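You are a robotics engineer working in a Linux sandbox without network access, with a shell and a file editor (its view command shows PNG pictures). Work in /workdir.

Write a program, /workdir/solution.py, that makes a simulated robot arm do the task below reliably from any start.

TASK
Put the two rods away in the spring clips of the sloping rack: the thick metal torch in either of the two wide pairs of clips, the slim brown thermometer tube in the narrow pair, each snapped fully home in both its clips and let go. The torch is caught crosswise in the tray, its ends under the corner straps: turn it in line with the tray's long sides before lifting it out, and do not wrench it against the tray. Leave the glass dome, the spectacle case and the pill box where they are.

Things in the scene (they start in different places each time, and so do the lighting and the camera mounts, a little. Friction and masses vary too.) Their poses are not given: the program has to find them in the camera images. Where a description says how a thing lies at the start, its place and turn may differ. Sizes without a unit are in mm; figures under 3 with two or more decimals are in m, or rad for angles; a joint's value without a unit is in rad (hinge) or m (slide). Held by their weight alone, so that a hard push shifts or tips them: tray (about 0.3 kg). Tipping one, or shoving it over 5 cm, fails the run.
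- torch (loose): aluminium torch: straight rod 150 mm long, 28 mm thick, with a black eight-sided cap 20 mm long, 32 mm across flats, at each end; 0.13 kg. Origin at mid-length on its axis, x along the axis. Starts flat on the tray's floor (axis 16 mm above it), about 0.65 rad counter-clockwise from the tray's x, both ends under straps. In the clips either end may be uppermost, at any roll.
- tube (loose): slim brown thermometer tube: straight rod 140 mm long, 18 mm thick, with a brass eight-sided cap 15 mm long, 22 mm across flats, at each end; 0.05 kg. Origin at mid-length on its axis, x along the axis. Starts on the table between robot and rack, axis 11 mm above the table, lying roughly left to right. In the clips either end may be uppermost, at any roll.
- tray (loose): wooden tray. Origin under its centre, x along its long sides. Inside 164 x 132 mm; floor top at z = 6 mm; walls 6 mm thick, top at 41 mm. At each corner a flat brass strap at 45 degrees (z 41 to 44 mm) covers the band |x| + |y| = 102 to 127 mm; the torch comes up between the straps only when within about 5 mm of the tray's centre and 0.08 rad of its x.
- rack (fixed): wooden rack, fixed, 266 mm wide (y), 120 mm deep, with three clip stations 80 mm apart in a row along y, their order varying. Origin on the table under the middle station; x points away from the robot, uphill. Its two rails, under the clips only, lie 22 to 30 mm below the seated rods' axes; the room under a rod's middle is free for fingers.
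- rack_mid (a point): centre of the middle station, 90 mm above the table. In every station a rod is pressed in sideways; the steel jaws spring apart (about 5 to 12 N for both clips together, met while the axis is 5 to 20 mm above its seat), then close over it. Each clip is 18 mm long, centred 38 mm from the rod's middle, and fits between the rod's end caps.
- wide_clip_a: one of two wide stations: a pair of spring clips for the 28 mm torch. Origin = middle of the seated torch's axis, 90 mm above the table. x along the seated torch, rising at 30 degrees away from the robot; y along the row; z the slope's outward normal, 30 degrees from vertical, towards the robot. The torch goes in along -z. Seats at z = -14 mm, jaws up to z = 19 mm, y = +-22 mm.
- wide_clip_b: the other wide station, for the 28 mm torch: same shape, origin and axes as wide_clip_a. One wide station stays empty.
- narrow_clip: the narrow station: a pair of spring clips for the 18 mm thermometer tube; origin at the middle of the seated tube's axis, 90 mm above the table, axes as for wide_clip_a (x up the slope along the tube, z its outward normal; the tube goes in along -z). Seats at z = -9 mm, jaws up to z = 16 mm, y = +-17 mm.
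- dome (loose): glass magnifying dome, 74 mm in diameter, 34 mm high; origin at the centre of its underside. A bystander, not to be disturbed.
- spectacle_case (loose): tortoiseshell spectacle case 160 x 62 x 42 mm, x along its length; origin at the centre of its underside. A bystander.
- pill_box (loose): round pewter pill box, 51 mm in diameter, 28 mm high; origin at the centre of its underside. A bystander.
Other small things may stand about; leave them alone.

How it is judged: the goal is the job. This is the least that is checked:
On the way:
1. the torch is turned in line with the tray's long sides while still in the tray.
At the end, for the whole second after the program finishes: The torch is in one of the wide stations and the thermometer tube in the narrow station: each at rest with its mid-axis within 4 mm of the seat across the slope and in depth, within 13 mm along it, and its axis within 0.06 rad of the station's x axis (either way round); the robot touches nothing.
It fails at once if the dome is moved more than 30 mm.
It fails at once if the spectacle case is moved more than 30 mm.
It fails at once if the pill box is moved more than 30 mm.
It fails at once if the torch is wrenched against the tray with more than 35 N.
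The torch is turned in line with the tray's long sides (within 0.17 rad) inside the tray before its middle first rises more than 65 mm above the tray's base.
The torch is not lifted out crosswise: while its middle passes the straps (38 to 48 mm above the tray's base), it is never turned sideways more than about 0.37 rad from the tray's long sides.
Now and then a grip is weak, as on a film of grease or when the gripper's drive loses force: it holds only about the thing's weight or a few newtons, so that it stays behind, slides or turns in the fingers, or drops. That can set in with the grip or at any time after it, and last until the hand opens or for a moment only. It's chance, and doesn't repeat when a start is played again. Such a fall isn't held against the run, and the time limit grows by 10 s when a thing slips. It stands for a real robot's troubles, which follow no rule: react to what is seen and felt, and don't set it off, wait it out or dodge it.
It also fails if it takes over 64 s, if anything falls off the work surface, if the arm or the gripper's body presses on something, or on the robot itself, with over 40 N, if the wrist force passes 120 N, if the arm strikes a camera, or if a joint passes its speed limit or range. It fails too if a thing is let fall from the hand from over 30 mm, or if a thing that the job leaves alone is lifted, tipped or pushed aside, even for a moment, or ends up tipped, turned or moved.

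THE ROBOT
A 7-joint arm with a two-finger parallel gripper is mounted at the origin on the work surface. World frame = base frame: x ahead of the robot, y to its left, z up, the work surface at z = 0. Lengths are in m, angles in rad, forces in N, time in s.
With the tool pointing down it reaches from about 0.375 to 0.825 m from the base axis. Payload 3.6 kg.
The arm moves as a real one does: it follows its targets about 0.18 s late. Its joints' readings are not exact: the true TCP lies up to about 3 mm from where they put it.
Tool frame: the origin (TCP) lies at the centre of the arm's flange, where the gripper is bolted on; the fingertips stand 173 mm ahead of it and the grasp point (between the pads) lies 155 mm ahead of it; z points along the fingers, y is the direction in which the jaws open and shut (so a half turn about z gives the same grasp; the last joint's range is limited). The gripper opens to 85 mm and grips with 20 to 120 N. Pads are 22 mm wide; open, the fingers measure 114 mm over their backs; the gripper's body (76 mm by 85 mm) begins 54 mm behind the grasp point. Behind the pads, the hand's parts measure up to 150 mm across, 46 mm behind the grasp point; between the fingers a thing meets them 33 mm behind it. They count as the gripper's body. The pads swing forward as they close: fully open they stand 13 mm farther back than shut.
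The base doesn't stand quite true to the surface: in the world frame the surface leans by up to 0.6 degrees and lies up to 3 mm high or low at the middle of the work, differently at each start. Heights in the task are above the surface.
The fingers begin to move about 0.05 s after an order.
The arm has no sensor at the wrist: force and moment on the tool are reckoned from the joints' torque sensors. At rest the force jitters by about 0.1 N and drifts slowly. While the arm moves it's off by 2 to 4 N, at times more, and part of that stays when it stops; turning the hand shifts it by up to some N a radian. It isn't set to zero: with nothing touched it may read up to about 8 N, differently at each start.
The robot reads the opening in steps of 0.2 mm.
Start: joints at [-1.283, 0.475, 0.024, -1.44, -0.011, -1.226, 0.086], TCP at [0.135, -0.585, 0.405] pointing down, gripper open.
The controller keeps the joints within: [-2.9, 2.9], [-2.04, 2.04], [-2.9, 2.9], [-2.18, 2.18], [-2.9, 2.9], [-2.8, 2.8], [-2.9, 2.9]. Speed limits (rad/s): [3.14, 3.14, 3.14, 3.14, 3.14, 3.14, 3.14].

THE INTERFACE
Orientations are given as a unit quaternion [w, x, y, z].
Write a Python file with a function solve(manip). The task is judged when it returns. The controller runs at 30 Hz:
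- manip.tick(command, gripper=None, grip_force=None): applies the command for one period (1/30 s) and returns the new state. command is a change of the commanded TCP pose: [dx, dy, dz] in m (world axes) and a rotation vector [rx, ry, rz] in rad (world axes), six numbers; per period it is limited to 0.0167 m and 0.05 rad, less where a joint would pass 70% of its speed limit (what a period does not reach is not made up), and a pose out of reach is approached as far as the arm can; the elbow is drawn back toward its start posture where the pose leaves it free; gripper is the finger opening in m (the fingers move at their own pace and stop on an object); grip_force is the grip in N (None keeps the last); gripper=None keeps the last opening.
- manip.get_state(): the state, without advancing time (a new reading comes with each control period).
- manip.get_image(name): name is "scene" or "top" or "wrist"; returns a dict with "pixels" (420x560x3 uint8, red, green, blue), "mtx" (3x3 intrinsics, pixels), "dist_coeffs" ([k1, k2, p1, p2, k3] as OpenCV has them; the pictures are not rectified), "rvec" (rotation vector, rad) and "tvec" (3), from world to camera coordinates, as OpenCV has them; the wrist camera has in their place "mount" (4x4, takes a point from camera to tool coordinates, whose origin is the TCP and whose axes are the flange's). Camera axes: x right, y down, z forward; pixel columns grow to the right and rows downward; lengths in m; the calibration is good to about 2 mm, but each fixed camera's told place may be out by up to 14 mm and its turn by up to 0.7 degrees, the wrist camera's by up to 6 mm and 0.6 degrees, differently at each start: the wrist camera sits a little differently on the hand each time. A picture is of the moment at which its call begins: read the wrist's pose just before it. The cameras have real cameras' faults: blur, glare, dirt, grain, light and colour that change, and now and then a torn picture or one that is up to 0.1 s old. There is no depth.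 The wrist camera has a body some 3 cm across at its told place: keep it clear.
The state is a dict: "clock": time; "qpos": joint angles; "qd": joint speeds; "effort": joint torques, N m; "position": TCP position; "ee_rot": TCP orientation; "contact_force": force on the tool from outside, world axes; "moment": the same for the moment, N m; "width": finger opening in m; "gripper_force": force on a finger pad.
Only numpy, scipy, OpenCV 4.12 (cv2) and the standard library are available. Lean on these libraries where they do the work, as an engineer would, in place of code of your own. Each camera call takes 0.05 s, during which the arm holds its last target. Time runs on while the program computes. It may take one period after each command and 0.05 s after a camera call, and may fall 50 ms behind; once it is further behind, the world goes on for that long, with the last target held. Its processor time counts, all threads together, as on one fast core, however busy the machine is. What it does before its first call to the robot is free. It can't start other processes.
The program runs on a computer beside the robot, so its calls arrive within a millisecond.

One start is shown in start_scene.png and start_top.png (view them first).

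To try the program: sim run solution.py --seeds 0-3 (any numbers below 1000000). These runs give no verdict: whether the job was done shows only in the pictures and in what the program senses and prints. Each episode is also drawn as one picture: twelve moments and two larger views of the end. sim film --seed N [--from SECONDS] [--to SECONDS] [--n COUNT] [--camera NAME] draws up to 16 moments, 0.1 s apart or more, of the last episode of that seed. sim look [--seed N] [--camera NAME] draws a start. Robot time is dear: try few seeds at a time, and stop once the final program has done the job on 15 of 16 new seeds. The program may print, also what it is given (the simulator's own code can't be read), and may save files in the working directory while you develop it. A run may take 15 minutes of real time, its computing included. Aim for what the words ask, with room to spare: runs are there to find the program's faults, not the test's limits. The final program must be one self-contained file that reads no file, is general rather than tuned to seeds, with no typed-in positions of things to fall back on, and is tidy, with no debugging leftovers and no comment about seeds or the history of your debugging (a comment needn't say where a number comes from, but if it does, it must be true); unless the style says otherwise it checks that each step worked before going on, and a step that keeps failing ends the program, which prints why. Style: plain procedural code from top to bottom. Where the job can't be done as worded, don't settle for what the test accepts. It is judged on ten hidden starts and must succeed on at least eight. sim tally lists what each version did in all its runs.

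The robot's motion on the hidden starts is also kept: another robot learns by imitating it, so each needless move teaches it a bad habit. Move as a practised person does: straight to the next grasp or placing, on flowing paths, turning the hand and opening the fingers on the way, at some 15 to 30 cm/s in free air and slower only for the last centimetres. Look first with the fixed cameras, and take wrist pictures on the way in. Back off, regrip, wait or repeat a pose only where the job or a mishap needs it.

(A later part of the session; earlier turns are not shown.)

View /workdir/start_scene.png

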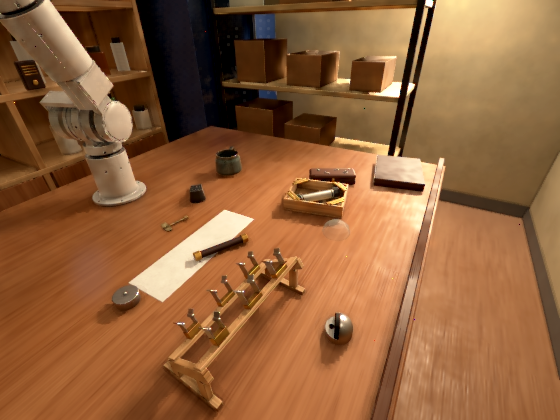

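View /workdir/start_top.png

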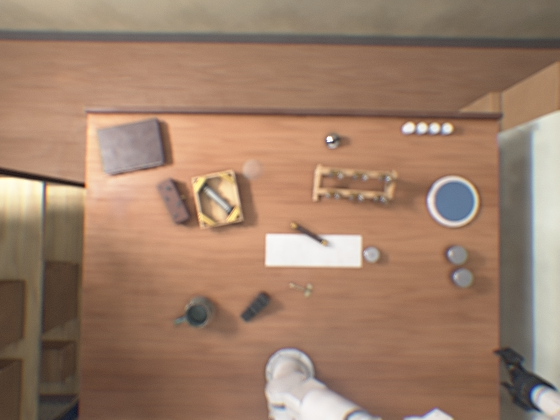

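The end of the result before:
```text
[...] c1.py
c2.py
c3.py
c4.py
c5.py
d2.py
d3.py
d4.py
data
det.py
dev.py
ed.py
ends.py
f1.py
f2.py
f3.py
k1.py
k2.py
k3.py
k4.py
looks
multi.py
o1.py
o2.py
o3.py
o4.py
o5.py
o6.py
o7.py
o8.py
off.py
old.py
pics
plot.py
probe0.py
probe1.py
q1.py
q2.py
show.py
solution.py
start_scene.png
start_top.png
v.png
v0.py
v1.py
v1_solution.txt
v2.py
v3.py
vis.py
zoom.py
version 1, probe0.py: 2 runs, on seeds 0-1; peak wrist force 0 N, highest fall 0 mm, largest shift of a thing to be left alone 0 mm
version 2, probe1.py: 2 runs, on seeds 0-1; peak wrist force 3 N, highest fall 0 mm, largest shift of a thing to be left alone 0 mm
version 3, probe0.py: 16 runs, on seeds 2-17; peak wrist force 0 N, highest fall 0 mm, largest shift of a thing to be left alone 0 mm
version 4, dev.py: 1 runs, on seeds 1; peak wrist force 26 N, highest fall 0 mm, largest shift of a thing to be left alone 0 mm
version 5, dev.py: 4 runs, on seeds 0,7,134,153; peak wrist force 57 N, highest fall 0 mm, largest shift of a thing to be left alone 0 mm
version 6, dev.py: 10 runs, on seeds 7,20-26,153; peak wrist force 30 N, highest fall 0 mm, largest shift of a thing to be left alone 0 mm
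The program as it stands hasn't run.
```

```bash
cd /workdir && cat d4.py; ls -lt data | head -20; ls pics | tail -20; cat o3.py
```

View /workdir/pics/film_35_25.png

```text
from d3 import *
rows=[];rels=[]
for k,im in enumerate(ims):
    r=find(im,RP,.06,np.arange(-.6,.61,.04),eps=0,sat=.25);u=find(im,UP,.011,np.arange(0,3.14,.1),eps=0,sat=.25)
    R=pose((*r[0][:2],0),(0,0,r[0][2])); rel=apply(inv(R),np.array([*u[0][:2],0])); rels.append([k,*(rel[:2]*1e3).round(),u[0][2]-r[0][2],*r[0][:3],*u[0][:3]])
    C=pose(im['tvec'],im['rvec']); a=draw(im,[(C@pose((*a[:2],z),(0,0,a[2])),np.vstack([apply(b,CORN) for b,_ in p[:6]]),c) for a,p,z,c in((r[0],RP,0,(255,0,0)),(u[1],UP,.011,(0,255,0)),(u[0],UP,.011,(0,0,255)))],1)[125:295,160:410].copy()
    cv2.putText(a,'%d %.2f'%(k,u[0][3]/u[1][3]),(2,14),0,.5,(0,0,0),1); rows.append((u[0][3]/u[1][3],a))
rows=[a for _,a in sorted(rows,key=lambda r:r[0])]
cv2.imwrite('v.png',np.vstack([np.hstack(rows[i:i+7]) for i in range(0,35,7)]))
rels=np.array(rels); print(np.sort(np.hypot(rels[:,7],rels[:,8]))[:12]); print(rels.min(0),rels.max(0))
total 243788
-rw-r--r-- 1 agent agent 14544647 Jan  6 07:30 r_19538.pkl
-rw-r--r-- 1 agent agent 11450557 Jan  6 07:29 r_6102.pkl
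-rw-r--r-- 1 agent agent 12923607 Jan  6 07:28 r_14856.pkl
-rw-r--r-- 1 agent agent 11455164 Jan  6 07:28 r_415.pkl
-rw-r--r-- 1 agent agent 12954704 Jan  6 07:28 r_15617.pkl
-rw-r--r-- 1 agent agent 15415921 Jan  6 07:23 r_18711.pkl
-rw-r--r-- 1 agent agent 12262356 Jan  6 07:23 r_27312.pkl
-rw-r--r-- 1 agent agent 12262408 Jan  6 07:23 r_49083.pkl
-rw-r--r-- 1 agent agent 18176719 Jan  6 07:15 r_17754.pkl
-rw-r--r-- 1 agent agent 14336879 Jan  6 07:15 r_44751.pkl
-rw-r--r-- 1 agent agent 11305141 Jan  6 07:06 r_4646.pkl
-rw-r--r-- 1 agent agent  4236614 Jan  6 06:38 p0_17_9335.pkl
-rw-r--r-- 1 agent agent  4236614 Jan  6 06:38 p0_16_9328.pkl
-rw-r--r-- 1 agent agent  4236614 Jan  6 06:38 p0_15_9325.pkl
-rw-r--r-- 1 agent agent  4236614 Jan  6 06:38 p0_14_9331.pkl
-rw-r--r-- 1 agent agent  4236614 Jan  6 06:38 p0_13_8043.pkl
-rw-r--r-- 1 agent agent  4236614 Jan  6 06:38 p0_12_8039.pkl
-rw-r--r-- 1 agent agent  4236614 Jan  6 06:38 p0_11_8037.pkl
-rw-r--r-- 1 agent agent  4236614 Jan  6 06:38 p0_10_8034.pkl
look_51.png
look_52.png
look_53.png
look_54.png
look_55.png
look_56.png
look_57.png
look_58.png
look_59.png
look_6.png
look_60.png
look_61.png
look_62.png
look_63.png
look_64.png
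look_65.png
look_7.png
look_8.png
look_9.png
part_0_153.png
from off import *
import time,sys
rng=np.random.default_rng(0); load(starts[0]); S.survey(); res={}
for i in range(150):
    rack=S.pose((rng.uniform(.49,.64),rng.uniform(-.25,-.02),.09),(0,0,rng.uniform(-.2,.2))); rel=rng.uniform(-.12,-.06)
    tube=rack@S.pose((rel,rng.uniform(-.1,.1),-.079),(0,0,1.57+rng.uniform(-.75,.55)))
    if tube[0,3]<.375: continue
    S.scene.update(rack=rack,tube=tube,narrow=int(rng.integers(-1,2)),tray=S.pose((.45,.33,0)),torch=S.pose((.45,.33,.02)),top_shift=np.zeros(6)); load(starts[0]); S.scene['first_view']*=0
    if S.clearance([tube],S.rod_boxes(S.TUBE),S.obstacles(S.TUBE))<.004: continue
    t0=time.process_time(); ok=S.choose_grasp(S.TUBE); t1=time.process_time()-t0; r='none'
    if ok:
        g=S.arm['grasp']; S.arm['held']=S.between_pads(np.linalg.inv(g)); r='final' if S.fits_clips(S.TUBE,S.arm['held']) else 'drag'
        H=S.scene['tube']@g; S.arm.update(hand=H,recent=[H]*7,path=[],width=.018,opening=0)
        try:
            S.lift(S.TUBE)
            if r=='drag': S.set_down(S.TUBE)
        except S.Failure as e: r+=' '+str(e)[9:22]
    res.setdefault(int(-rel*100),[]).append((r,t1))
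from collections import Counter
for k in sorted(res): print(k,Counter(r for r,_ in res[k]),np.round(np.percentile([t for _,t in res[k]],[50,100]),2))
```

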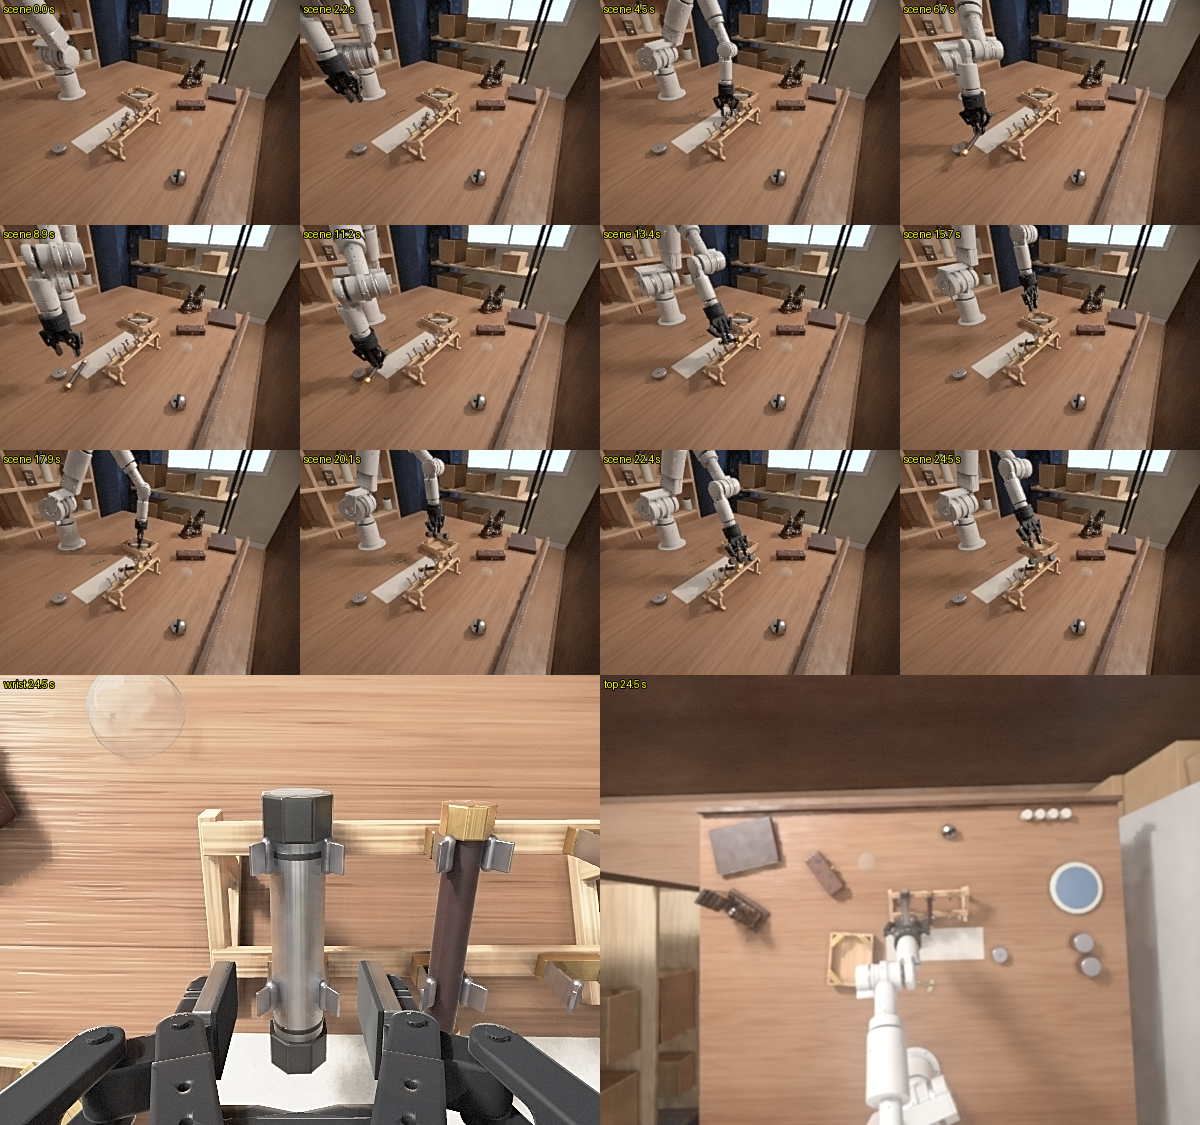

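```bash
cd /workdir && cat d3.py | head -40; cat off.py
```

```text
from det import *
import det,sys
cv2.setNumThreads(1); np.set_printoptions(suppress=True,linewidth=170,precision=3)
fs=sorted(glob.glob('data/p0_*'),key=lambda f:int(f.split('_')[1])); ims=[pickle.load(open(f,'rb'))['top'][0] for f in fs]
base=dict(ims[0],rvec=np.mean([i['rvec'] for i in ims],0),tvec=np.mean([i['tvec'] for i in ims],0))
ims+=[dict(base,pixels=cv2.imread('looks/%d.png'%s)[:,:,::-1].copy()) for s in range(100,160)]
WOOD,SEAT,BRASS,STEEL,BLACK,ALU=(.3,.06),(.05,.15),(.2,.25),(-.15,-.15),(-.5,-.1),(.4,-.15)
RP=[(b,WOOD) for b in RB[:6]]+[(b,SEAT if i%7==0 else STEEL) for i,b in enumerate(RB[6:])]
TP=[(TB[0],(0.,.06))]+rodp(TORCH,ALU,BLACK,pose((0,0,.022),(0,0,.65)))+[(b,WOOD if i%6<2 else BRASS) for i,b in enumerate(TB[1:])]
UP=rodp(TUBE,BLACK,(0.05,.3))
def find(im,parts,z,angles,w=3.,sat=.2,eps=.3):
    X,Y=np.meshgrid(np.arange(.2,.92,RES),np.arange(-.55,.55,RES)); P=np.dstack([X,Y,X*0+z])
    uv=project(im,apply(pose(im['tvec'],im['rvec']),P)).astype(np.float32)
    a=cv2.remap(cv2.GaussianBlur(im['pixels'],(0,0),.7),uv,None,cv2.INTER_LINEAR).astype(np.float32)+10; m=a.mean(2)
    f=np.uint8(np.clip(np.dstack([np.log(m)*80-200,(a[...,1]-a[...,2])/m*80*w+60,m*0]),0,255))
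    f=np.tanh((f.astype(np.float32)-cv2.medianBlur(f,15))[...,:2]/80/sat)
    t=template(parts)*np.float32([1,w]); n=len(t)//2
    best=np.full(f.shape[:2],-1.,np.float32); arg=best*0; e=(f*f).sum(2)
    for a in angles:
        r=cv2.warpAffine(t,cv2.getRotationMatrix2D((n,n),-np.degrees(a),1),t.shape[:2]); r/=np.abs(r).sum()
        s=sum(cv2.filter2D(f[...,k],-1,r[...,k],borderType=cv2.BORDER_CONSTANT) for k in(0,1))
        if eps: s=s/np.sqrt(cv2.filter2D(e,-1,np.abs(r).sum(2))+eps**2)
        arg[s>best]=a; best=np.maximum(s,best)
    out=[]
    for _ in range(2):
        i=np.unravel_index(best.argmax(),best.shape); out.append((P[i][0],P[i][1],arg[i],best[i])); cv2.circle(best,i[::-1],12,-1,-1)
    return out
if __name__=='__main__':
  for kw in(dict(eps=0),dict(),dict(w=2),dict(sat=.4),dict(sat=.4,eps=0),dict(sat=.4,eps=.15,w=2)):
    o=np.array([[find(im,RP,.06,np.arange(-.6,.61,.06),**kw),find(im,UP,.011,np.arange(0,3.14,.13),**kw)] for im in ims])
    ratio=o[:,:,0,3]/o[:,:,1,3]; print(kw,np.sort(ratio,0)[:5].T,np.median(ratio,0),ratio.argmin(0),flush=True)
import pickle,glob,numpy as np,cv2,solution as S
np.set_printoptions(suppress=True,linewidth=190,precision=2)
class Fake:
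    def __init__(s,d): s.d=d
    def get_state(s): return s.d['state']
    def get_image(s,n): return s.d[n][0]
def load(d):
    S.connect(Fake(d)); S.step=lambda:None; S.scene.setdefault('mount_error',np.eye(4))
starts=[pickle.load(open(f,'rb')) for f in sorted(glob.glob('data/p0_*'),key=lambda f:int(f.split('_')[1]))]
```

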